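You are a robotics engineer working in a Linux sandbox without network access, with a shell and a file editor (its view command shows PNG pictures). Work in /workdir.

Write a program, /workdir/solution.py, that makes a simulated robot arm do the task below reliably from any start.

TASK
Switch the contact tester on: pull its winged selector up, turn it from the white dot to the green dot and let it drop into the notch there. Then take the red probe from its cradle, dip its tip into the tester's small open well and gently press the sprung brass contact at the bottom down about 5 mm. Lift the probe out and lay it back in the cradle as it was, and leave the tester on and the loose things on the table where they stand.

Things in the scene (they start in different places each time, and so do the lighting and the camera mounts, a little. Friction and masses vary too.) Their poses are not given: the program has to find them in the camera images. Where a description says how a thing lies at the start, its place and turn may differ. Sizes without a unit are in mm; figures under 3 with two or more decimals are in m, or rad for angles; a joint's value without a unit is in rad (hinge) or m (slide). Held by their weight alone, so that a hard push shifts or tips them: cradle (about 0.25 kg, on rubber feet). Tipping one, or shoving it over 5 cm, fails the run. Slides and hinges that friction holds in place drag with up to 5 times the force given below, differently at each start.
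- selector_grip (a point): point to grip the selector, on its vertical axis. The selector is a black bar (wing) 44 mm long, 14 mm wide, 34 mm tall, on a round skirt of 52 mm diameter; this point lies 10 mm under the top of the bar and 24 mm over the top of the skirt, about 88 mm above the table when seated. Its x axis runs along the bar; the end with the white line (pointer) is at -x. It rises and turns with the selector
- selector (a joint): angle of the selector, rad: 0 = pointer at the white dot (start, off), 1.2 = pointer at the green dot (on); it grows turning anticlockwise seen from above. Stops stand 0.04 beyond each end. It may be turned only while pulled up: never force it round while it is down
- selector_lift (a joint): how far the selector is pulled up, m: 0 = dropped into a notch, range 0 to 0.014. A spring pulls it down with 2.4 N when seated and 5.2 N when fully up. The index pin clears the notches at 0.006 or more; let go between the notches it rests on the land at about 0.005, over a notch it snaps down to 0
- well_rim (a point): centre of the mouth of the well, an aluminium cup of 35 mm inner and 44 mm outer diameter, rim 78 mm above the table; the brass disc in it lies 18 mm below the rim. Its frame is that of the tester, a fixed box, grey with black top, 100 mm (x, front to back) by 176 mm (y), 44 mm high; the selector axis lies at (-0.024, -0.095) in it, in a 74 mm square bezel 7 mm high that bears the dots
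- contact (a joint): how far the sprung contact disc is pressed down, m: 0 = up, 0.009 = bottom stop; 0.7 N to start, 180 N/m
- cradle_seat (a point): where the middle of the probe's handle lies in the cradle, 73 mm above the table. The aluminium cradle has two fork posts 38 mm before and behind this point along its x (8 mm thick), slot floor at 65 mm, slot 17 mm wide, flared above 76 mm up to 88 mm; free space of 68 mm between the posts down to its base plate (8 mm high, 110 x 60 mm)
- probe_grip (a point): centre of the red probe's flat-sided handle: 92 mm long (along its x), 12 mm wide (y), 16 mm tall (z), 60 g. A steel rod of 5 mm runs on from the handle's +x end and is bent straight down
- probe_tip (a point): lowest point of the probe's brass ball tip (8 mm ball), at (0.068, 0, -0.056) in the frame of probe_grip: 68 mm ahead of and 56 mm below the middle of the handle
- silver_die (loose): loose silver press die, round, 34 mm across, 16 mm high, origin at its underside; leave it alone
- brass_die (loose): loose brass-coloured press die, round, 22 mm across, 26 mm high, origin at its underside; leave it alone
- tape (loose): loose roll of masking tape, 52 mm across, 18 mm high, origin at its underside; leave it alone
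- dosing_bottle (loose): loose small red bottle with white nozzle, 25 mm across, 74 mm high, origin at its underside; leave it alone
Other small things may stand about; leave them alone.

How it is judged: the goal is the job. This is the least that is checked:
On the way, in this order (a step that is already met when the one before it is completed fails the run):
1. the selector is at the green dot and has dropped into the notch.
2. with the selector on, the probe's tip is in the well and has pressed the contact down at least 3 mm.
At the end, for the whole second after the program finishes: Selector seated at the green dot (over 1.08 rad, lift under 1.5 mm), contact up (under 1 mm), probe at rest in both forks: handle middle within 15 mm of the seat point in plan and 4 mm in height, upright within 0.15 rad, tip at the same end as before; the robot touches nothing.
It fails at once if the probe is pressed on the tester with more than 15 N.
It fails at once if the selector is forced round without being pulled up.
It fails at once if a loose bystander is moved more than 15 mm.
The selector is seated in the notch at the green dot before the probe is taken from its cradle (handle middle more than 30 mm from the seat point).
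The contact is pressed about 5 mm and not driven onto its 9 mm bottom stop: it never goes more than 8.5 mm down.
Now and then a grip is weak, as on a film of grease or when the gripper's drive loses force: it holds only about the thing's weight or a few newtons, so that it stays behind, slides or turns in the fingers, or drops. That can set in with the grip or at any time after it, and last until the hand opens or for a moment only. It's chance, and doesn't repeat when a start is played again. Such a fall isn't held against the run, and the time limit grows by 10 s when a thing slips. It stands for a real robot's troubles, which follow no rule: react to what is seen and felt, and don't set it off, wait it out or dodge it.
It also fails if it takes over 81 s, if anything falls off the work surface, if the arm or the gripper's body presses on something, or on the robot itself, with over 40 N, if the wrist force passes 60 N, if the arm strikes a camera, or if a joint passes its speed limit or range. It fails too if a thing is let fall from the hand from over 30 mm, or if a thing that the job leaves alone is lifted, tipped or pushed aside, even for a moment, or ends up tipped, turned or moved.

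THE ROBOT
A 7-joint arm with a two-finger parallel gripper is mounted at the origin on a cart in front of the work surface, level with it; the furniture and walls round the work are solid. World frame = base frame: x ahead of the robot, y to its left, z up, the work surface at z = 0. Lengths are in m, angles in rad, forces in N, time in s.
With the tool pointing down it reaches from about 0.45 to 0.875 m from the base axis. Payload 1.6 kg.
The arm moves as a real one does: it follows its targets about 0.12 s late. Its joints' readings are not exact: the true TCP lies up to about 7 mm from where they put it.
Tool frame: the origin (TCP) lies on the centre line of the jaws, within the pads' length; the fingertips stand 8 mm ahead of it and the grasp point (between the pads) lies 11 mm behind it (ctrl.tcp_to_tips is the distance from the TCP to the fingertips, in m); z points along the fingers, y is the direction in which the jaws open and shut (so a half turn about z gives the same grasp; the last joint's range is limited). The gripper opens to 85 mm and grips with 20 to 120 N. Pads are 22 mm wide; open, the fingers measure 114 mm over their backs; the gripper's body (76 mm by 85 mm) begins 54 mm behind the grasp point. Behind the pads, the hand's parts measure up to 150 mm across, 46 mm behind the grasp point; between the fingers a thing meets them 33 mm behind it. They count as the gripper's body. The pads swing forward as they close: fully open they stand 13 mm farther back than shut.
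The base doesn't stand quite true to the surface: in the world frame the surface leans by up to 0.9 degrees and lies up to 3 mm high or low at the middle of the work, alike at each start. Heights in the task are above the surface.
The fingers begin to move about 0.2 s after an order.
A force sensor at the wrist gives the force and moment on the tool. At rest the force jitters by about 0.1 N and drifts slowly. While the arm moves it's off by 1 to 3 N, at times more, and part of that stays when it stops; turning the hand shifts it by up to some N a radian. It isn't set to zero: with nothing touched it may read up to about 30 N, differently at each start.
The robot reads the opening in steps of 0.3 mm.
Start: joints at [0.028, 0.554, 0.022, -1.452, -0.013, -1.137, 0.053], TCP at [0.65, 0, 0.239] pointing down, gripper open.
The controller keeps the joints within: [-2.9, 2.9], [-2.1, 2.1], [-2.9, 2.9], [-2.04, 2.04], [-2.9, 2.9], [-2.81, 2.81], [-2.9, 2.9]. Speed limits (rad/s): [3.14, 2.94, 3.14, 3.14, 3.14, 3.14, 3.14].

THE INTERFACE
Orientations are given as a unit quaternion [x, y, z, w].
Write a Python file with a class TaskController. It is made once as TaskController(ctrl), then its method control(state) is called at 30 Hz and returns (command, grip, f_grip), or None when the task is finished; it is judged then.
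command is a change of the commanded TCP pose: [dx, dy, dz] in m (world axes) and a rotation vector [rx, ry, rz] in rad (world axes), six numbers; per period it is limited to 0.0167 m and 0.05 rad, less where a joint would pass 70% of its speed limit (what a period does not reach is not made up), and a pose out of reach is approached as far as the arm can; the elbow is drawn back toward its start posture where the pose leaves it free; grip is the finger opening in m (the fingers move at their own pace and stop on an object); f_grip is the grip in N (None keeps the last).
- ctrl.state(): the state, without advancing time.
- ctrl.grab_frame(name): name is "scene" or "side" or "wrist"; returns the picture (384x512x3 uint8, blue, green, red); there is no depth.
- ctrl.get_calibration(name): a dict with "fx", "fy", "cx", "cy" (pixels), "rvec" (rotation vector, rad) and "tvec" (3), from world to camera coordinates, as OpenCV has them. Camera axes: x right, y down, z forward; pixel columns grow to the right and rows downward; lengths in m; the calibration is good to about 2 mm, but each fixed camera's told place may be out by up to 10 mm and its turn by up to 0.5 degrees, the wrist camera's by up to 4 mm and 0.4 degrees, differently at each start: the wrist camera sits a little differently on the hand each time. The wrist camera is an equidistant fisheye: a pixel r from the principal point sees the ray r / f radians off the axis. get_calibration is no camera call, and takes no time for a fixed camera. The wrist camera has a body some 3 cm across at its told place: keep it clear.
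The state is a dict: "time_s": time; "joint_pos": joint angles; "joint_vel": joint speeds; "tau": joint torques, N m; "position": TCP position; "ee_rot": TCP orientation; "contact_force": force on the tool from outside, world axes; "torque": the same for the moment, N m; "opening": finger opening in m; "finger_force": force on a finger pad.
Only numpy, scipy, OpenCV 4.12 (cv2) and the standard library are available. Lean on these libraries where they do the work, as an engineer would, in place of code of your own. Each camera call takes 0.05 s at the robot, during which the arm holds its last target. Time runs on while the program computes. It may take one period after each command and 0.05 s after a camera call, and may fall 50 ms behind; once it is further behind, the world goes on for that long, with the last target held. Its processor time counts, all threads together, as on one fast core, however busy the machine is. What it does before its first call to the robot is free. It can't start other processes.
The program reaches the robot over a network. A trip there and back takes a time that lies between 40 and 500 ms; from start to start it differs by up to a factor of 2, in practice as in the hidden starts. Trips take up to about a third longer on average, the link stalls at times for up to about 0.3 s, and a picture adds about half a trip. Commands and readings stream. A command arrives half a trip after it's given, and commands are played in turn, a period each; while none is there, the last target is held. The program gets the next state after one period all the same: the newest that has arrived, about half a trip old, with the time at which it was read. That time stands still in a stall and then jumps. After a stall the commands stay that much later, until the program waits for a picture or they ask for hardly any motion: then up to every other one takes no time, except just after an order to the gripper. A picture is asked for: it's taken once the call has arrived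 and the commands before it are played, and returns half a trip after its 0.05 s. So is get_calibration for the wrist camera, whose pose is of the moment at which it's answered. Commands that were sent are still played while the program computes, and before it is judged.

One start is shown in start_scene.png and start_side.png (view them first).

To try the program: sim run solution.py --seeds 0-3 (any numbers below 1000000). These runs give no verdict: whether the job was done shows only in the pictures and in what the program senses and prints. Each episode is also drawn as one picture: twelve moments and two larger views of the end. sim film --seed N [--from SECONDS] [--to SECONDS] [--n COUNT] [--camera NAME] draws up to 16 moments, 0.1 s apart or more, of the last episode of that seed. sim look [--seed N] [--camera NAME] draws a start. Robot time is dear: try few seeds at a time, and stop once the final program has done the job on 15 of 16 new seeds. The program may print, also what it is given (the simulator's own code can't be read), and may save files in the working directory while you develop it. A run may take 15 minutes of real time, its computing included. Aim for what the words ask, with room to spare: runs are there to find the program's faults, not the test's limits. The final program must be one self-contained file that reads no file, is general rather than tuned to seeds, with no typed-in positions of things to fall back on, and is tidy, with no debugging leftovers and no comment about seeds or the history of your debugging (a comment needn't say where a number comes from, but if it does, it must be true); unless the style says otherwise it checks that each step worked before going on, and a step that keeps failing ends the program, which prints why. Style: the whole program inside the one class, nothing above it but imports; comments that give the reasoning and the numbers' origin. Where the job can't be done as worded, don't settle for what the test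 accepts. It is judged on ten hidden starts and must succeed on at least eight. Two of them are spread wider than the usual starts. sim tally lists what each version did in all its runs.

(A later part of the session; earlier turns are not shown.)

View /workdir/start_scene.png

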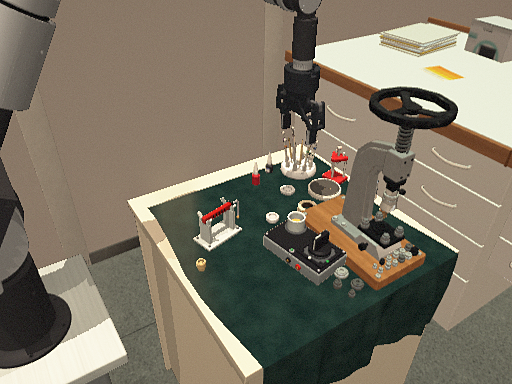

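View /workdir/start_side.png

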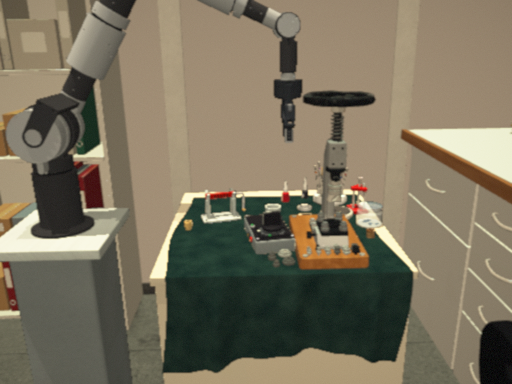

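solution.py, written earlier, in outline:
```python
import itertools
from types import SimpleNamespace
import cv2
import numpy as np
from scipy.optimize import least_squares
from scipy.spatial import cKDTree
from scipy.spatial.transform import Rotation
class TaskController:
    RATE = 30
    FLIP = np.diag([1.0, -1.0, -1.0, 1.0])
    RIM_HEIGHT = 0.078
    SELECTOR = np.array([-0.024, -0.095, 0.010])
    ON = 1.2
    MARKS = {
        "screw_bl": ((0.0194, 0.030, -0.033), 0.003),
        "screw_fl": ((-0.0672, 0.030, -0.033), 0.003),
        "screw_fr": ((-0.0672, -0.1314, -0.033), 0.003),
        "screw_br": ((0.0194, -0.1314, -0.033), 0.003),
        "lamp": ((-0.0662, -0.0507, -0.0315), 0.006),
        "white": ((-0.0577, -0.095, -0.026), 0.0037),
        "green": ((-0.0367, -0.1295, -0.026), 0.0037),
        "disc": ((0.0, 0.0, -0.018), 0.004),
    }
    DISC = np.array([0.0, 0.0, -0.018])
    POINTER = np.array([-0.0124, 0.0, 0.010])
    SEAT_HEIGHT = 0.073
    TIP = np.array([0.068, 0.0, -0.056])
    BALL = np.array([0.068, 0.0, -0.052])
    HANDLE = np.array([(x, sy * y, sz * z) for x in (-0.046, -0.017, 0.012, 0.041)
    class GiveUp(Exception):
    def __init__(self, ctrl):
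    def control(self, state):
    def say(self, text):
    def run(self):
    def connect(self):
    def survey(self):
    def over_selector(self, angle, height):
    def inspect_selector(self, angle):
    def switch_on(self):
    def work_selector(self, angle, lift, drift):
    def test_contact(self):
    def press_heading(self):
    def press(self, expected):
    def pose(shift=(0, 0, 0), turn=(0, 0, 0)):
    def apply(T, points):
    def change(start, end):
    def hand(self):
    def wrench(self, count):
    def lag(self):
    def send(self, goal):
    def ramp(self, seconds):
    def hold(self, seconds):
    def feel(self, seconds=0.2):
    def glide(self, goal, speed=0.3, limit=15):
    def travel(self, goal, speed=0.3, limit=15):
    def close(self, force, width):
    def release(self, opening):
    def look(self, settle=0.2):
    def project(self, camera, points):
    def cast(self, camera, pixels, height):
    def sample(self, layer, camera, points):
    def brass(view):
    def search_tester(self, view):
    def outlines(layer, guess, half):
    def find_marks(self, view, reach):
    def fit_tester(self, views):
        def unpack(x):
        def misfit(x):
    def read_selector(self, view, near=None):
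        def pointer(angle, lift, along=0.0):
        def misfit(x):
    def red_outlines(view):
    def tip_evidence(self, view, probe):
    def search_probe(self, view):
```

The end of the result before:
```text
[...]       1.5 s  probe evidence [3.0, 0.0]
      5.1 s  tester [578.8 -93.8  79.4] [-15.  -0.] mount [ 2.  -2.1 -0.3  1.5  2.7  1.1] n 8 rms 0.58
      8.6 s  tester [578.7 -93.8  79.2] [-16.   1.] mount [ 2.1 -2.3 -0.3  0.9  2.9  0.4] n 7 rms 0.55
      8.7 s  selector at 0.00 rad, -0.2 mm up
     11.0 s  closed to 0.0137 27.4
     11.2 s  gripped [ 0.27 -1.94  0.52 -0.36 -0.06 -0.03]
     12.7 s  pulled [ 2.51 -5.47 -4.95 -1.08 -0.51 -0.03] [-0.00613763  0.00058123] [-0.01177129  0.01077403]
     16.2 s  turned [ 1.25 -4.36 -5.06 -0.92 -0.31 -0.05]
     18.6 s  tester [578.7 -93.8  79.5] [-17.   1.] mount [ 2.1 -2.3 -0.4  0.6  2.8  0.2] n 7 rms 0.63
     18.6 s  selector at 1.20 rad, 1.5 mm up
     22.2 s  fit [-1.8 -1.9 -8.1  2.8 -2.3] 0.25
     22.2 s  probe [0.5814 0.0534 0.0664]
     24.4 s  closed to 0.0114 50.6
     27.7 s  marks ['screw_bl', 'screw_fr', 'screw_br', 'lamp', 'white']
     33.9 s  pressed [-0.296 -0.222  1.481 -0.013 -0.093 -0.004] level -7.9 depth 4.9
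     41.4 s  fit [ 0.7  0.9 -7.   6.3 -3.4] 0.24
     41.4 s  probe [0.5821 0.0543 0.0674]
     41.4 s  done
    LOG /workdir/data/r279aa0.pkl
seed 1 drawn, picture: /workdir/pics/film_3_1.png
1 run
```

```bash
cd /workdir; cat > dev/show.py <<'E'
import pickle,sys,numpy as np,cv2
log,pics,said=pickle.load(open(f'data/s{sys.argv[1]}.pkl','rb'))
idx=eval(sys.argv[2]) if len(sys.argv)>2 else range(len(pics))
k=float(sys.argv[3]) if len(sys.argv)>3 else 1
W=[]
for i in idx:
    im=cv2.resize(pics[i]['image'],None,fx=k,fy=k,interpolation=cv2.INTER_CUBIC); cv2.putText(im,f"{i} t={pics[i]['t']:.1f}",(5,18),0,.6,(0,255,255),2); W.append(im)
n=int(4/k); W+=[W[0]*0]*(-len(W)%n)
cv2.imwrite('m.png',np.vstack([np.hstack(W[j:j+n]) for j in range(0,len(W),n)]))
E
cat > dev/tr.py <<'E'
import pickle,sys,numpy as np
from scipy.spatial.transform import Rotation as R
np.set_printoptions(precision=2,suppress=True,linewidth=200,floatmode='fixed',sign=' ')
log,pics,said=pickle.load(open(f'data/s{sys.argv[1]}.pkl','rb')); a,b,k=float(sys.argv[2]),float(sys.argv[3]),int(sys.argv[4])
L=[l for l in log if a<=l[0]['time_s']<=b]; w=np.array([np.r_[l[0]['contact_force'],l[0]['torque']] for l in L]); w-=w[:6].mean(0)
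for i in range(0,len(L),k):
    s,T,o=L[i]; M=R.from_quat(s['ee_rot']).as_matrix()
    print(f"{s['time_s']:.2f}",s['position']*1000,(T[:3,3]-s['position'])*1000,f"{np.arctan2(M[1,0],M[0,0]):.2f}",w[i:i+k].mean(0),f"{s['opening']*1000:.1f} {s['finger_force']:.0f}")
E
python3 dev/show.py 1; python3 dev/tr.py 1 10 17 4;  python3 dev/tr.py 1 29 35 3
```

View /workdir/m.png

```text
10.01 [ 572.64 -191.49   81.85] [ 0.19 -0.08 -0.64] 0.19 [ 0.03 -0.05 -0.09 -0.00 -0.00 -0.00] 40.0 0
10.15 [ 572.81 -191.62   81.09] [ 0.02  0.05  0.12] 0.19 [ 0.02  0.03  0.05 -0.00  0.01 -0.00] 40.0 0
10.28 [ 572.72 -191.51   80.71] [ 0.08 -0.11  0.30] 0.19 [-0.07  0.01 -0.01 -0.00 -0.00 -0.00] 40.0 0
10.41 [ 572.67 -191.51   80.64] [ 0.14 -0.10  0.38] 0.19 [ 0.02  0.03  0.20 -0.01 -0.00 -0.00] 40.0 0
10.54 [ 572.77 -191.56   80.97] [ 0.03 -0.05  0.05] 0.19 [-0.04  0.13  0.10 -0.00 -0.00  0.01] 40.0 0
10.68 [ 572.81 -191.56   81.12] [-0.00 -0.05 -0.10] 0.19 [-0.04  0.20 -0.09 -0.01 -0.01 -0.00] 40.0 0
10.82 [ 572.83 -191.56   81.18] [-0.02 -0.05 -0.16] 0.19 [ 0.25 -1.97  0.68 -0.32  0.08 -0.02] 23.0 0
10.95 [ 572.95 -192.08   81.35] [-0.14  0.47 -0.34] 0.19 [ 0.08 -1.64  0.20 -0.28  0.00 -0.02] 13.7 27
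11.08 [ 572.93 -192.10   81.34] [-0.12  0.49 -0.32] 0.19 [ 0.27 -1.97  0.41 -0.37 -0.06 -0.03] 13.7 27
11.22 [ 572.94 -192.07   81.33] [-0.14  0.46 -0.23] 0.19 [ 0.59 -3.16  0.65 -0.60 -0.09 -0.03] 13.7 27
11.57 [ 572.95 -192.02   81.35] [-0.17  0.41  1.63] 0.19 [ 0.52 -3.87  0.42 -0.73 -0.11 -0.04] 13.7 27
11.69 [ 572.92 -192.01   81.40] [-0.20  0.40  5.12] 0.19 [ 1.08 -4.87 -3.12 -0.92 -0.21 -0.04] 13.7 27
11.83 [ 572.85 -191.96   82.87] [-0.18  0.36  7.19] 0.19 [ 2.50 -5.48 -3.50 -1.06 -0.52 -0.04] 13.7 27
11.97 [ 572.76 -191.94   86.24] [-0.12  0.34  5.69] 0.19 [ 3.37 -5.97 -4.19 -1.11 -0.62 -0.04] 13.7 27
12.10 [ 572.71 -191.94   89.70] [-0.08  0.34  2.32] 0.19 [ 2.96 -5.59 -4.97 -1.10 -0.60 -0.04] 13.7 27
12.22 [ 572.65 -191.96   91.39] [-0.02  0.37  0.63] 0.19 [ 2.57 -5.57 -4.91 -1.09 -0.53 -0.03] 13.7 27
12.58 [ 572.68 -191.96   91.54] [-0.04  0.36  0.48] 0.19 [ 2.58 -5.42 -4.93 -1.08 -0.51 -0.03] 13.7 27
12.72 [ 572.67 -191.94   91.50] [-0.04  0.34  0.52] 0.19 [ 2.00 -5.41 -4.91 -1.07 -0.43 -0.04] 13.7 27
12.85 [ 572.71 -191.97   91.60] [-0.08  0.37  0.42] 0.19 [ 1.38 -4.99 -4.78 -1.00 -0.29 -0.04] 13.7 27
12.98 [ 572.73 -191.97   91.70] [-0.10  0.37  0.31] 0.19 [ 1.40 -5.25 -5.02 -1.01 -0.29 -0.07] 13.7 27
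13.12 [ 572.71 -191.94   91.74] [-0.07  0.34  0.28] 0.21 [ 2.06 -5.30 -4.83 -1.06 -0.39 -0.05] 13.7 27
13.25 [ 572.72 -191.95   91.84] [-0.09  0.35  0.18] 0.24 [ 2.49 -5.10 -5.05 -1.08 -0.46 -0.05] 13.7 27
13.38 [ 572.71 -191.96   91.87] [-0.08  0.36  0.15] 0.27 [ 2.07 -5.49 -5.21 -1.09 -0.44 -0.05] 13.7 27
13.51 [ 572.67 -191.92   91.84] [-0.04  0.32  0.17] 0.32 [ 2.14 -5.26 -5.07 -1.09 -0.45 -0.05] 13.7 27
13.65 [ 572.68 -191.91   91.86] [-0.05  0.31  0.16] 0.38 [ 2.55 -5.22 -5.30 -1.10 -0.44 -0.05] 13.7 27
13.78 [ 572.68 -191.91   91.87] [-0.05  0.32  0.15] 0.44 [ 2.53 -5.20 -5.42 -1.10 -0.45 -0.05] 13.7 27
13.91 [ 572.66 -191.91   91.87] [-0.03  0.31  0.14] 0.51 [ 2.39 -4.93 -5.09 -1.11 -0.45 -0.06] 13.7 27
14.05 [ 572.68 -191.88   91.90] [-0.04  0.28  0.12] 0.59 [ 2.52 -4.84 -4.91 -1.10 -0.44 -0.05] 13.7 27
14.18 [ 572.63 -191.92   91.90] [ 0.00  0.32  0.12] 0.67 [ 2.54 -4.65 -4.59 -1.12 -0.43 -0.05] 13.7 27
14.32 [ 572.60 -191.88   91.89] [ 0.03  0.28  0.13] 0.75 [ 2.14 -4.51 -5.11 -1.12 -0.44 -0.05] 13.7 27
14.45 [ 572.59 -191.87   91.90] [ 0.04  0.28  0.12] 0.84 [ 2.00 -3.82 -5.41 -1.13 -0.43 -0.05] 13.7 27
14.57 [ 572.57 -191.90   91.90] [ 0.06  0.30  0.11] 0.91 [ 2.35 -3.81 -5.12 -1.13 -0.43 -0.04] 13.7 27
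14.72 [ 572.54 -191.90   91.91] [ 0.10  0.30  0.11] 1.00 [ 2.40 -4.15 -5.27 -1.14 -0.44 -0.03] 13.7 27
14.84 [ 572.49 -191.89   91.87] [ 0.15  0.29  0.14] 1.07 [ 2.21 -3.90 -4.88 -1.15 -0.44 -0.02] 13.7 27
14.98 [ 572.49 -191.88   91.90] [ 0.14  0.28  0.12] 1.14 [ 2.16 -3.94 -4.92 -1.15 -0.43 -0.02] 13.7 27
15.12 [ 572.48 -191.91   91.91] [ 0.15  0.31  0.11] 1.21 [ 1.89 -3.82 -5.20 -1.16 -0.43 -0.02] 13.7 27
15.24 [ 572.45 -191.89   91.91] [ 0.18  0.30  0.10] 1.26 [ 2.04 -3.44 -5.35 -1.15 -0.41 -0.01] 13.7 27
15.38 [ 572.43 -191.89   91.90] [ 0.21  0.29  0.12] 1.31 [ 2.05 -3.78 -4.94 -1.15 -0.41 -0.01] 13.7 27
15.52 [ 572.43 -191.90   91.88] [ 0.20  0.31  0.14] 1.34 [ 1.63 -3.52 -5.23 -1.16 -0.40 -0.00] 13.7 27
15.65 [ 572.39 -191.96   91.89] [ 0.25  0.36  0.13] 1.37 [ 3.05 -2.17 -5.40 -0.94 -0.70  0.00] 13.7 27
15.78 [ 572.35 -191.95   92.07] [ 0.28  0.35 -0.06] 1.38 [ 2.78 -2.13 -5.48 -0.89 -0.62 -0.00] 13.7 27
15.91 [ 572.34 -191.94   92.52] [ 0.29  0.34 -0.50] 1.39 [ 1.71 -1.84 -5.29 -0.87 -0.40  0.01] 13.7 27
16.05 [ 572.39 -191.91   92.53] [ 0.24  0.31 -0.52] 1.39 [ 1.43 -2.49 -5.34 -0.99 -0.35  0.00] 13.7 27
16.18 [ 572.43 -191.91   92.32] [ 0.21  0.31 -0.40] 1.39 [ 1.11 -3.11 -5.19 -1.09 -0.32  0.00] 13.7 27
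16.32 [ 572.41 -191.90   92.20] [ 0.26  0.30 -2.40] 1.39 [ 1.01 -3.38 -5.12 -1.16 -0.28 -0.00] 13.7 27
16.45 [ 572.42 -191.87   91.98] [ 0.31  0.26 -5.93] 1.39 [ 1.52 -3.59 -4.86 -1.19 -0.42  0.00] 13.7 27
16.58 [ 572.44 -191.90   90.02] [ 0.33  0.29 -7.15] 1.39 [ 1.73 -3.45 -4.21 -1.18 -0.40  0.01] 13.7 27
16.72 [ 572.53 -191.83   86.35] [ 0.26  0.22 -4.33] 1.39 [ 1.62 -3.43 -3.51 -1.19 -0.43 -0.00] 13.7 27
16.85 [ 572.57 -191.91   83.31] [ 0.22  0.30 -1.29] 1.39 [ 1.81 -3.60 -3.25 -1.19 -0.44  0.00] 13.7 27
16.98 [ 572.61 -191.87   82.44] [ 0.18  0.26 -0.42] 1.39 [ 1.69 -3.58 -3.10 -1.17 -0.40  0.01] 13.7 27
29.01 [514.04 -92.92 109.79] [-0.02 -0.02  0.02] -0.01 [-0.03 -0.06  0.02  0.00  0.00 -0.00] 11.4 50
29.12 [514.03 -92.93 109.77] [-0.01 -0.00  0.03] -0.01 [ 0.03  0.06 -0.02 -0.00 -0.00  0.00] 11.4 50
29.22 [514.03 -92.94 109.79] [-0.01  0.00  0.02] -0.01 [ 0.07 -0.01 -0.00 -0.01  0.01  0.01] 11.4 50
29.32 [514.04 -92.94 109.79] [-0.02  0.01 -0.15] -0.01 [ 0.10 -0.16 -0.14  0.00 -0.01  0.00] 11.4 50
29.41 [513.99 -92.93 109.76] [ 0.03 -0.01 -0.62] -0.01 [-0.03  0.05 -0.06  0.00  0.00  0.00] 11.4 50
29.52 [513.87 -92.84 109.69] [ 0.15 -0.09 -1.05] -0.01 [ 0.08  0.04  0.09  0.00  0.01  0.00] 11.4 50
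29.61 [514.08 -92.76 109.65] [-0.07 -0.17 -1.51] -0.01 [ 0.13 -0.06 -0.02  0.00 -0.00  0.01] 11.4 50
29.72 [514.19 -92.80 109.49] [-0.18 -0.14 -1.85] -0.01 [ 0.07 -0.05  0.10 -0.00  0.00  0.01] 11.4 50
29.81 [514.18 -92.78 108.98] [-0.16 -0.16 -1.84] -0.01 [-0.03 -0.01 -0.06  0.00 -0.00  0.01] 11.4 50
29.92 [514.04 -92.98 108.20] [-0.02  0.04 -1.56] -0.01 [ 0.12 -0.19 -0.14 -0.01  0.00  0.00] 11.4 50
30.02 [513.98 -93.05 107.56] [ 0.04  0.12 -1.42] -0.01 [-0.12 -0.21  0.08 -0.00  0.00  0.01] 11.4 50
30.12 [514.01 -92.83 106.98] [ 0.01 -0.10 -1.34] -0.01 [-0.32 -0.06 -0.05  0.01 -0.01  0.01] 11.4 50
30.21 [514.02 -92.85 106.49] [-0.00 -0.08 -1.35] -0.01 [-0.14 -0.01 -0.02 -0.01 -0.00  0.01] 11.4 50
30.32 [514.02 -92.89 105.96] [-0.00 -0.05 -1.32] -0.01 [-0.07 -0.04  0.14  0.00  0.00  0.02] 11.4 50
30.41 [514.00 -92.88 105.50] [ 0.02 -0.05 -1.36] -0.01 [ 0.09  0.15 -0.06 -0.01 -0.00 -0.00] 11.4 50
30.52 [513.99 -92.86 104.93] [ 0.02 -0.08 -1.29] -0.01 [ 0.11  0.01  0.12  0.00 -0.00  0.01] 11.4 50
30.61 [514.01 -92.88 104.50] [ 0.01 -0.06 -1.36] -0.01 [-0.01  0.21  0.14 -0.01 -0.00  0.00] 11.4 50
30.71 [514.00 -92.93 104.01] [ 0.01 -0.00 -1.37] -0.01 [-0.22  0.13  0.18  0.01 -0.01  0.00] 11.4 50
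30.81 [514.01 -92.84 103.49] [ 0.01 -0.09 -1.35] -0.01 [-0.07 -0.10  0.27 -0.01 -0.00  0.00] 11.4 50
30.91 [514.00 -92.88 102.99] [ 0.02 -0.05 -1.35] -0.01 [ 0.17 -0.07 -0.08  0.00 -0.00  0.01] 11.4 50
31.02 [513.99 -92.90 102.44] [ 0.02 -0.03 -1.30] -0.01 [-0.05 -0.04 -0.10 -0.00  0.00  0.01] 11.4 50
31.12 [514.01 -92.87 101.95] [ 0.01 -0.06 -1.31] -0.01 [-0.08 -0.07 -0.12 -0.01  0.00  0.00] 11.4 50
31.22 [514.02 -92.87 101.43] [-0.00 -0.07 -1.29] -0.01 [-0.02 -0.05  0.16  0.00 -0.00  0.00] 11.4 50
31.32 [514.01 -92.89 100.94] [ 0.01 -0.05 -1.30] -0.01 [-0.08 -0.09  0.22 -0.01  0.01  0.00] 11.4 50
31.41 [514.02 -92.88 100.50] [-0.01 -0.06 -1.36] -0.01 [-0.02 -0.18  0.24 -0.01 -0.01  0.00] 11.4 50
31.52 [513.99 -92.84  99.94] [ 0.03 -0.09 -1.29] -0.01 [-0.02 -0.24  0.08 -0.00  0.01 -0.00] 11.4 50
31.62 [513.99 -92.89  99.45] [ 0.02 -0.04 -1.31] -0.01 [-0.26 -0.04  0.05  0.00  0.00  0.01] 11.4 50
31.72 [513.99 -92.91  98.95] [ 0.03 -0.02 -1.31] -0.01 [-0.21 -0.22  0.03 -0.00 -0.01  0.01] 11.4 50
31.82 [514.01 -92.84  98.44] [ 0.00 -0.09 -1.30] -0.01 [-0.39  0.02  0.22 -0.01  0.01 -0.00] 11.4 50
31.92 [513.98 -92.89  97.95] [ 0.03 -0.04 -1.31] -0.01 [-0.14  0.04  0.02 -0.01  0.01  0.00] 11.4 50
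32.02 [514.00 -92.88  97.44] [ 0.02 -0.05 -1.30] -0.01 [-0.13 -0.04  0.01  0.00 -0.00 -0.00] 11.4 50
32.11 [513.98 -92.84  96.98] [ 0.04 -0.09 -1.34] -0.01 [-0.20 -0.11  0.09  0.01 -0.00  0.01] 11.4 50
32.22 [514.00 -92.86  96.45] [ 0.02 -0.07 -1.31] -0.01 [-0.26 -0.23  0.12 -0.01 -0.00  0.00] 11.4 50
32.32 [513.99 -92.92  95.95] [ 0.03 -0.02 -1.31] -0.01 [-0.31 -0.17  0.13 -0.02  0.00 -0.01] 11.4 50
32.42 [514.02 -92.88  95.46] [-0.01 -0.05 -1.32] -0.01 [-0.33  0.04  0.21  0.00 -0.00  0.00] 11.4 50
32.51 [514.01 -92.86  95.00] [ 0.01 -0.07 -1.36] -0.01 [-0.32 -0.07  0.94 -0.00 -0.02  0.00] 11.4 51
32.62 [514.06 -92.91  94.51] [-0.05 -0.03 -1.37] -0.01 [-0.49 -0.05  0.74  0.00 -0.02  0.00] 11.4 51
32.72 [514.07 -92.93  94.01] [-0.05 -0.00 -1.37] -0.01 [-0.50 -0.08  1.03 -0.01 -0.02  0.00] 11.4 51
32.81 [514.06 -92.88  93.54] [-0.04 -0.05 -1.40] -0.01 [-0.37 -0.02  1.11 -0.01 -0.04 -0.00] 11.4 51
32.92 [514.05 -92.88  92.98] [-0.03 -0.06 -1.34] -0.01 [-0.26 -0.05  1.34 -0.01 -0.05 -0.00] 11.4 51
33.02 [514.04 -92.91  92.47] [-0.02 -0.03 -1.33] -0.01 [-0.46 -0.28  1.30 -0.01 -0.04 -0.00] 11.4 51
33.12 [514.04 -92.88  91.98] [-0.03 -0.06 -1.34] -0.01 [-0.42 -0.20  1.44  0.00 -0.05 -0.00] 11.4 51
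33.22 [514.04 -92.90  91.47] [-0.02 -0.03 -0.99] -0.01 [-0.29 -0.20  1.51 -0.01 -0.07  0.01] 11.4 51
33.32 [514.06 -92.89  90.98] [-0.04 -0.04 -0.51] -0.01 [-0.38 -0.21  1.38 -0.02 -0.06 -0.00] 11.4 51
33.41 [514.03 -92.90  90.61] [-0.01 -0.03 -0.13] -0.01 [-0.14 -0.39  1.52 -0.02 -0.08 -0.00] 11.4 51
33.51 [514.03 -92.92  90.50] [-0.01 -0.02 -0.02] -0.01 [-0.22 -0.10  1.56 -0.01 -0.08 -0.01] 11.4 51
33.61 [514.04 -92.90  90.50] [-0.02 -0.04 -0.03] -0.01 [-0.37 -0.31  1.63 -0.02 -0.08  0.01] 11.4 51
33.72 [514.02 -92.88  90.50] [-0.01 -0.06 -0.02] -0.01 [-0.17 -0.26  1.40 -0.02 -0.10 -0.00] 11.4 51
33.82 [514.05 -92.89  90.51] [-0.03 -0.05 -0.03] -0.01 [-0.21 -0.34  1.37 -0.01 -0.09 -0.00] 11.4 51
33.91 [514.01 -92.91  90.51] [ 0.00 -0.03  0.14] -0.01 [-0.10 -0.25  1.50 -0.02 -0.10 -0.00] 11.4 51
34.23 [514.02 -92.90  90.49] [-0.02 -0.04  2.70] -0.01 [-0.32 -0.28  1.43 -0.02 -0.10 -0.01] 11.4 51
34.33 [514.03 -92.89  90.49] [-0.07 -0.04  8.05] -0.01 [-0.16 -0.26  1.17 -0.03 -0.12 -0.01] 11.4 51
34.42 [513.86 -92.83  90.67] [ 0.04 -0.09 15.51] -0.01 [ 0.13 -0.28  0.82 -0.02 -0.16  0.00] 11.4 51
34.53 [512.52 -92.37  93.73] [ 1.31 -0.55 21.62] -0.01 [-0.03 -0.08  0.01 -0.00 -0.02  0.00] 11.4 51
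34.63 [512.75 -92.31 100.51] [ 1.00 -0.60 24.65] -0.01 [-0.42 -0.40  0.03 -0.00  0.00  0.00] 11.4 50
34.73 [513.26 -92.97 109.74] [  0.42   0.06  24.91] -0.01 [-0.24 -0.72 -0.20 -0.01  0.00 -0.01] 11.4 50
34.83 [513.56 -93.07 118.97] [  0.05   0.17  23.92] -0.01 [-0.06 -0.72 -0.49 -0.00  0.01 -0.00] 11.4 50
34.93 [513.73 -92.94 129.76] [-0.17  0.04 19.32] -0.01 [-0.11 -0.81  0.40 -0.00  0.00  0.00] 11.4 50
```

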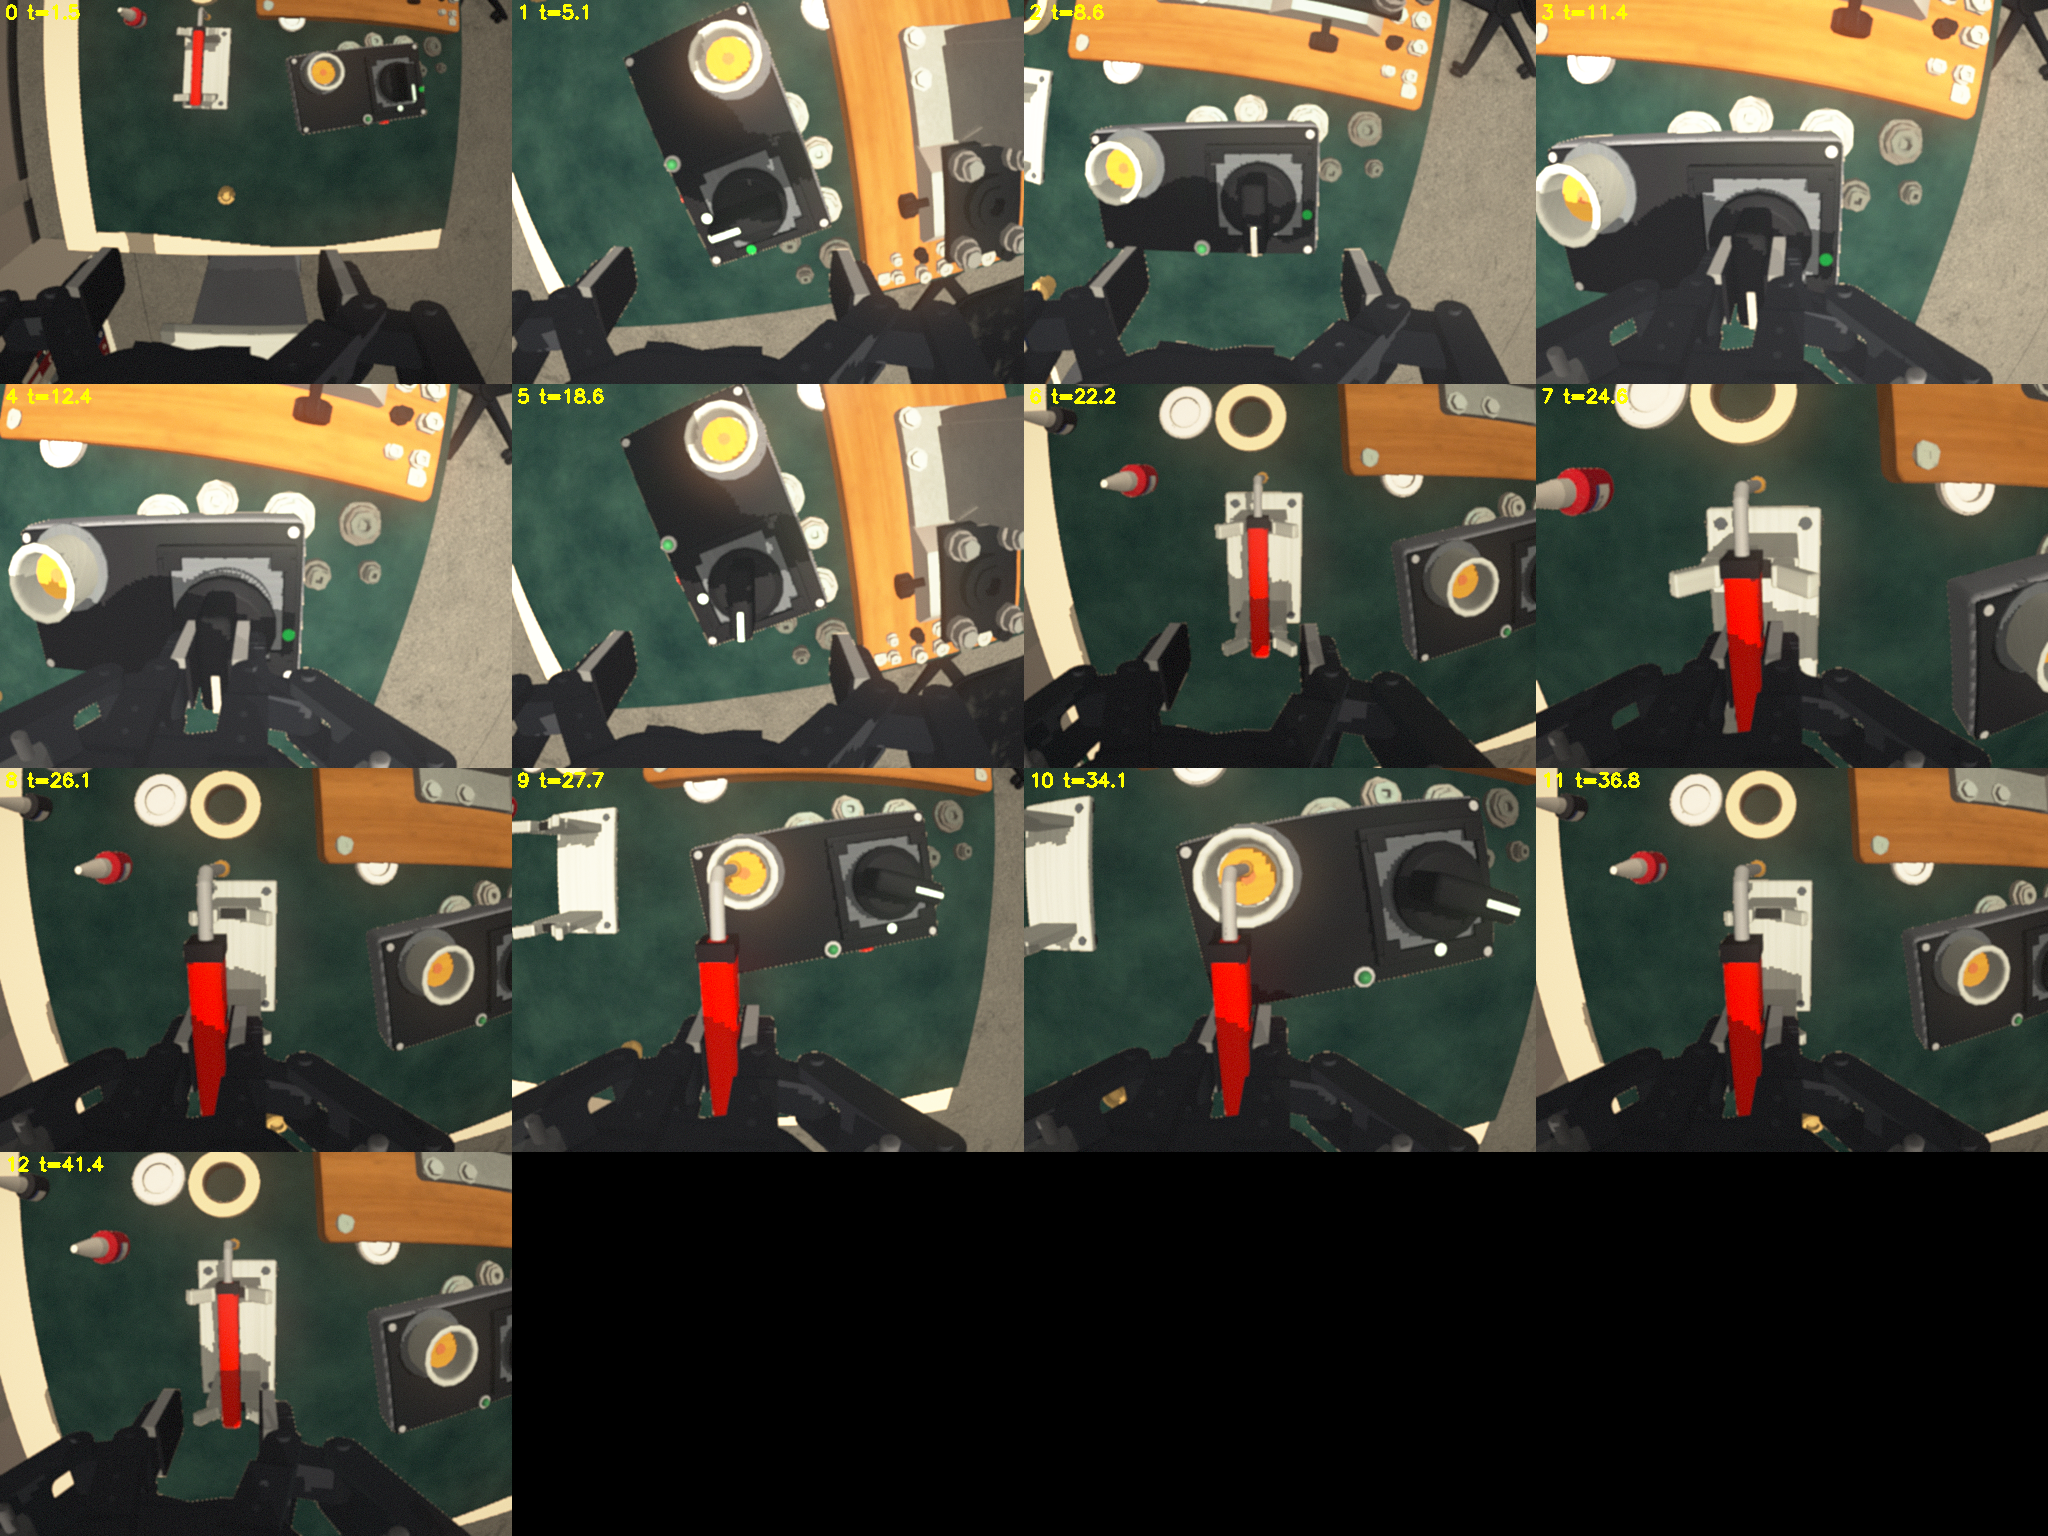

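```bash
cd /workdir; cat > dev/t3.py <<'E'
import pickle,sys; sys.path.insert(0,'.')
from solution import *
np.set_printoptions(precision=2,suppress=True,linewidth=200)
log,pics,said=pickle.load(open('data/s1.pkl','rb'))
c=TaskController(None); c.state=log[0][0]; c.K=pics[0]['K']; c.mount=pics[-1]['mount']; c.tester=pics[-1]['tester']; seat=pics[-1]['seat']
V=[SimpleNamespace(image=p['image'].astype(np.float32),hand=p['hand']) for p in pics]
U=[V[i] for i in (0,6,7)]
L=[]
for v in U:
    m=c.project(v.hand@c.mount,seat[:3,3])[0]; l=min(c.red_outlines(v),key=lambda l:np.linalg.norm(l.mean(0)-m))
    if v is V[7]: l=l[l[:,1]<235]
    L.append(l)
def model(x):
    return np.array([(a,sy*y,sz*z) for a in np.linspace(-.046,x[4],5) for y,z in((x[5]-x[7],x[6]),(x[5],x[6]-x[7])) for sy in(-1,1) for sz in(-1,1)])
def T(x,k): return seat@c.pose([x[0],x[1]+(x[8] if k==2 else 0),x[2]],[0,0,x[3]])
def hull(x,k): return cv2.convexHull(c.project(U[k].hand@c.mount,c.apply(T(x,k),model(x))).astype(np.float32))
def res(x): return np.concatenate([[cv2.pointPolygonTest(h,tuple(p),True) for p in L[k]] for k in range(3) for h in [hull(x,k)]]+[[(x[2]-.008)*1e4*W,(x[6]-.008)*1e4]])
for W in(0,5):
    r=least_squares(lambda x:res(x/1000-.1),100+1000*np.array([.002,0,.008,0,.039,.006,.008,.002,0]),diff_step=1e-3,loss='soft_l1',f_scale=.5); x=r.x/1000-.1; print(x*1000,np.abs(r.fun).mean())
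out=[]
for k,v in enumerate(U):
    im=cv2.resize(v.image.astype(np.uint8),None,fx=4,fy=4,interpolation=cv2.INTER_CUBIC); cv2.polylines(im,[((hull(x,k)+.5)*4).astype(int)],1,(255,255,0))
    for p in L[k]: cv2.circle(im,tuple(((p+.5)*4).astype(int)),1,(0,255,0))
    for p in c.project(v.hand@c.mount,c.apply(T(x,k),[[.068,0,-.052],[.068,0,0],[.046,0,.008]])): cv2.circle(im,tuple(((p+.5)*4).astype(int)),3,(255,0,255),-1)
    u=int(L[k][:,0].mean()*4); out.append(im[:,u-200:u+200])
out.append(cv2.resize(pics[8]['image'],None,fx=4,fy=4,interpolation=cv2.INTER_CUBIC)[:,u-200:u+200])
out.append(cv2.resize(pics[10]['image'],None,fx=4,fy=4,interpolation=cv2.INTER_CUBIC)[:,u-200:u+200])
cv2.imwrite('m.png',np.hstack(out))
E
python3 dev/t3.py
```

View /workdir/m.png

```text
[ 5.92 -1.05 14.35 -0.72 37.25  5.64  3.5  -0.01  0.57] 0.5382458629253356
[ 4.62 -0.54  8.   -0.63 36.59  5.85  7.96  3.99  1.03] 0.6500886363803405
```

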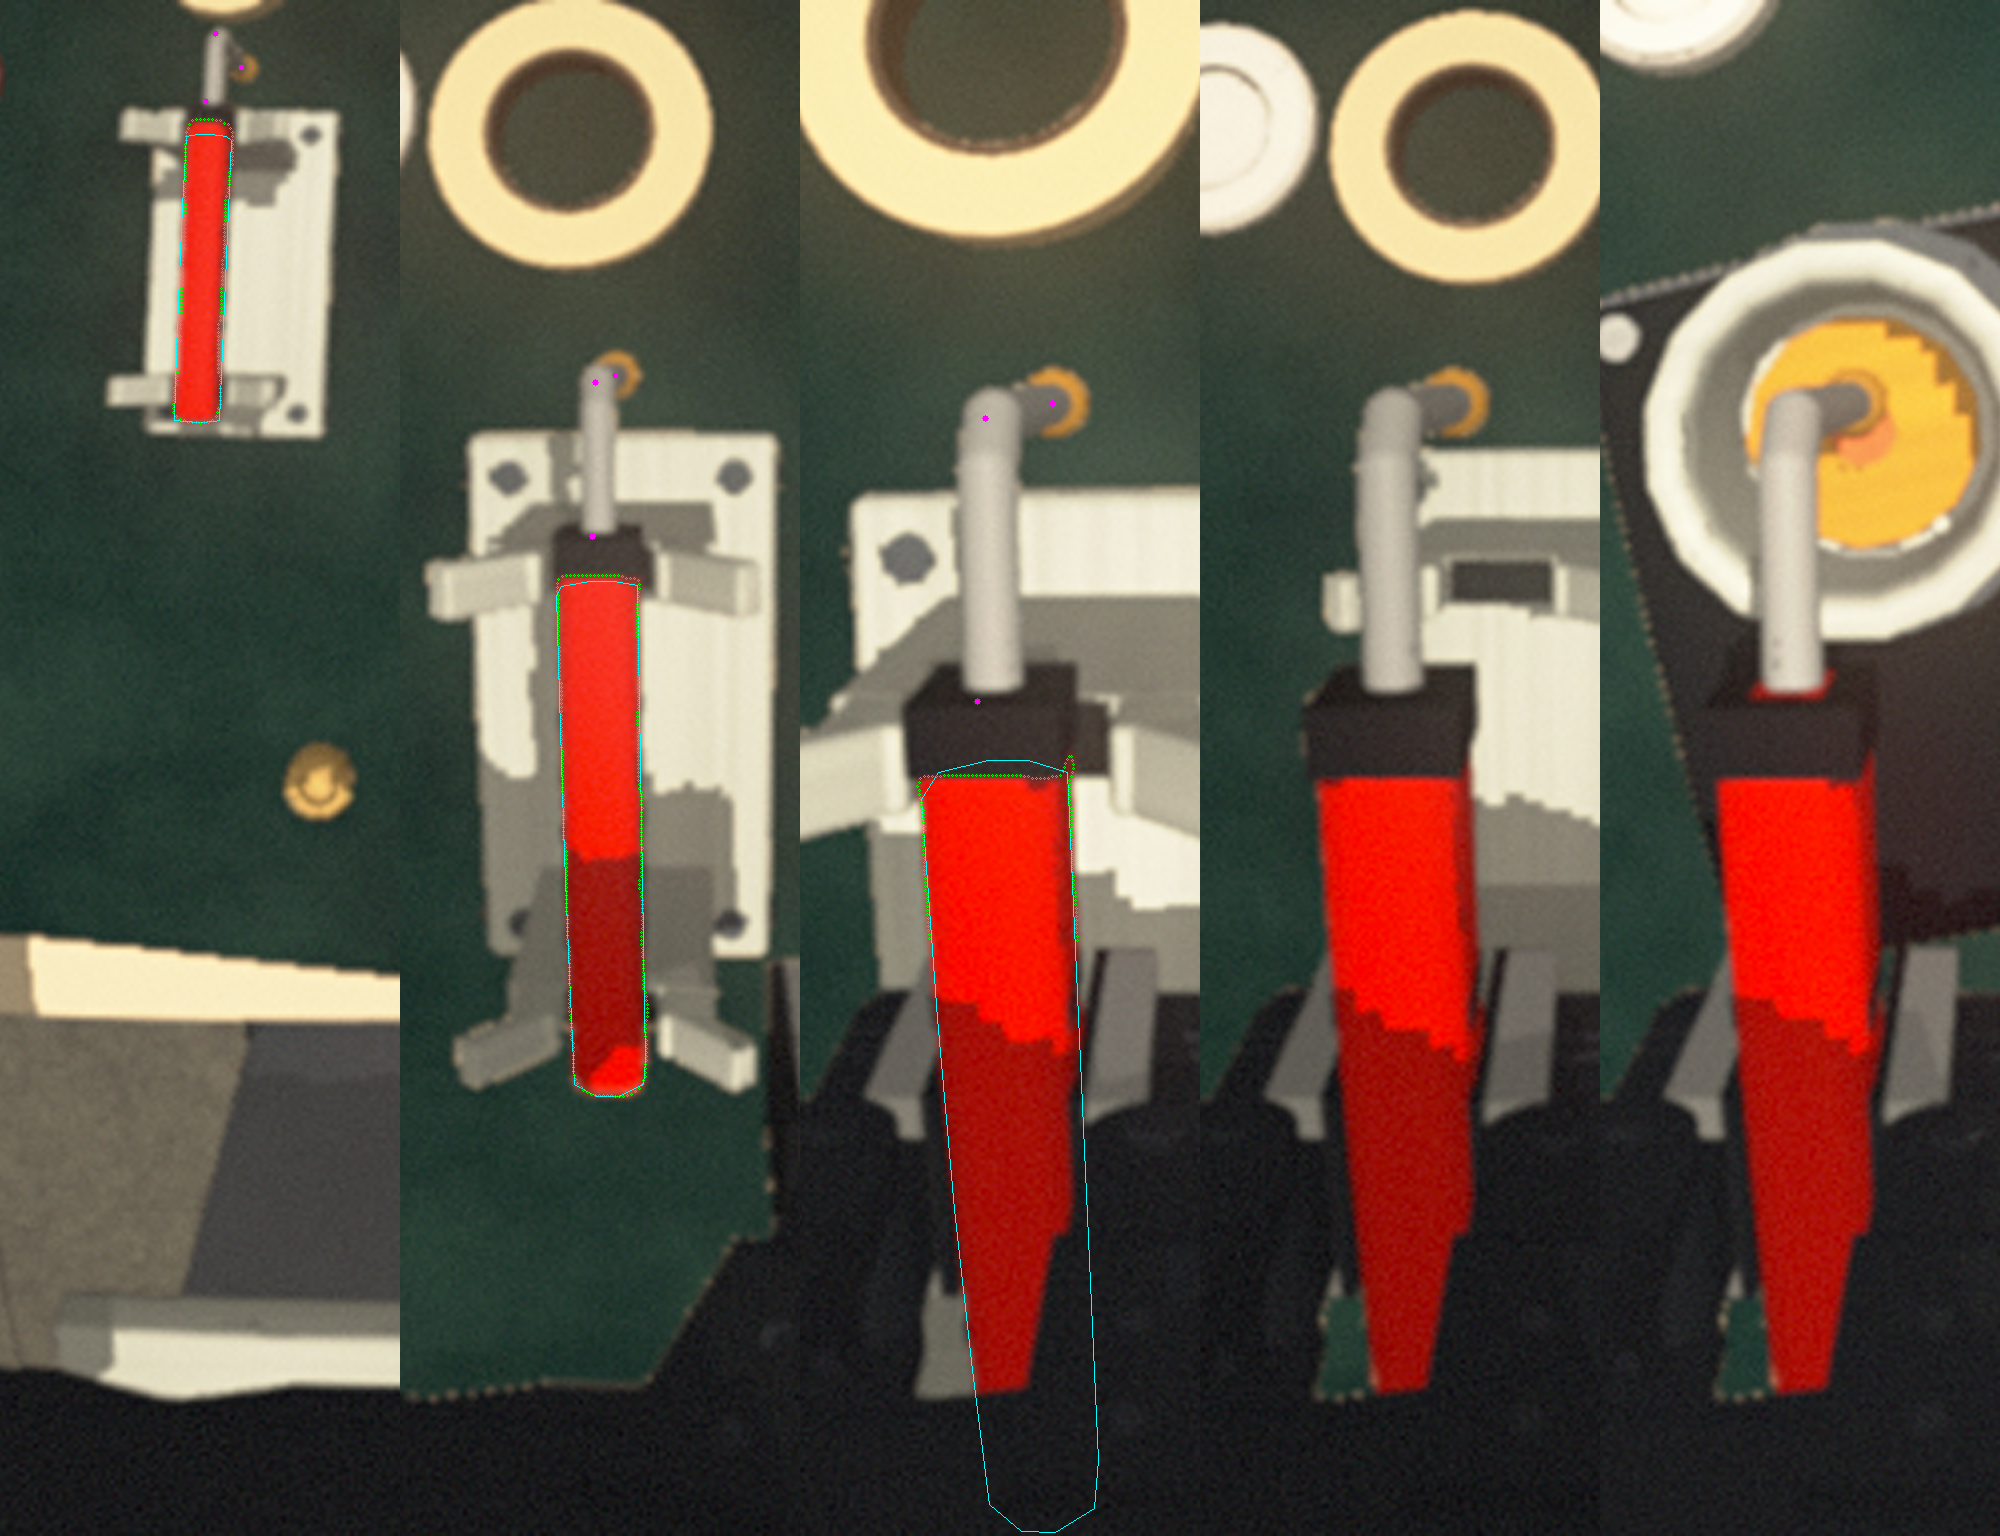

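```bash
cd /workdir; python3 - <<'E'
s=open('dev/t3.py').read()
s=s.replace("    return np.array([(a,sy*y,sz*z) for a in np.linspace(-.046,x[4],5) for y,z in((x[5]-x[7],x[6]),(x[5],x[6]-x[7])) for sy in(-1,1) for sz in(-1,1)])",
"    return np.array([(a,sy*y,z) for y,z,e in((x[5]-x[7],x[6],x[4]),(x[5],x[6]-x[7],x[4]-x[7]*.3),(x[5],x[7]-x[6],.03),(x[5]-x[7],-x[6],.03)) for a in np.linspace(-.046,e,5) for sy in(-1,1)])")
open('dev/t3.py','w').write(s)
E
python3 dev/t3.py
```

View /workdir/m.png

```text
[ 5.91 -0.78 10.63 -1.95 39.39  5.82  7.98  4.22  0.81] 0.4208937248971182
[ 4.81 -0.6   8.   -2.21 39.77  5.83  8.01  3.41  0.99] 0.4595720691946039
```

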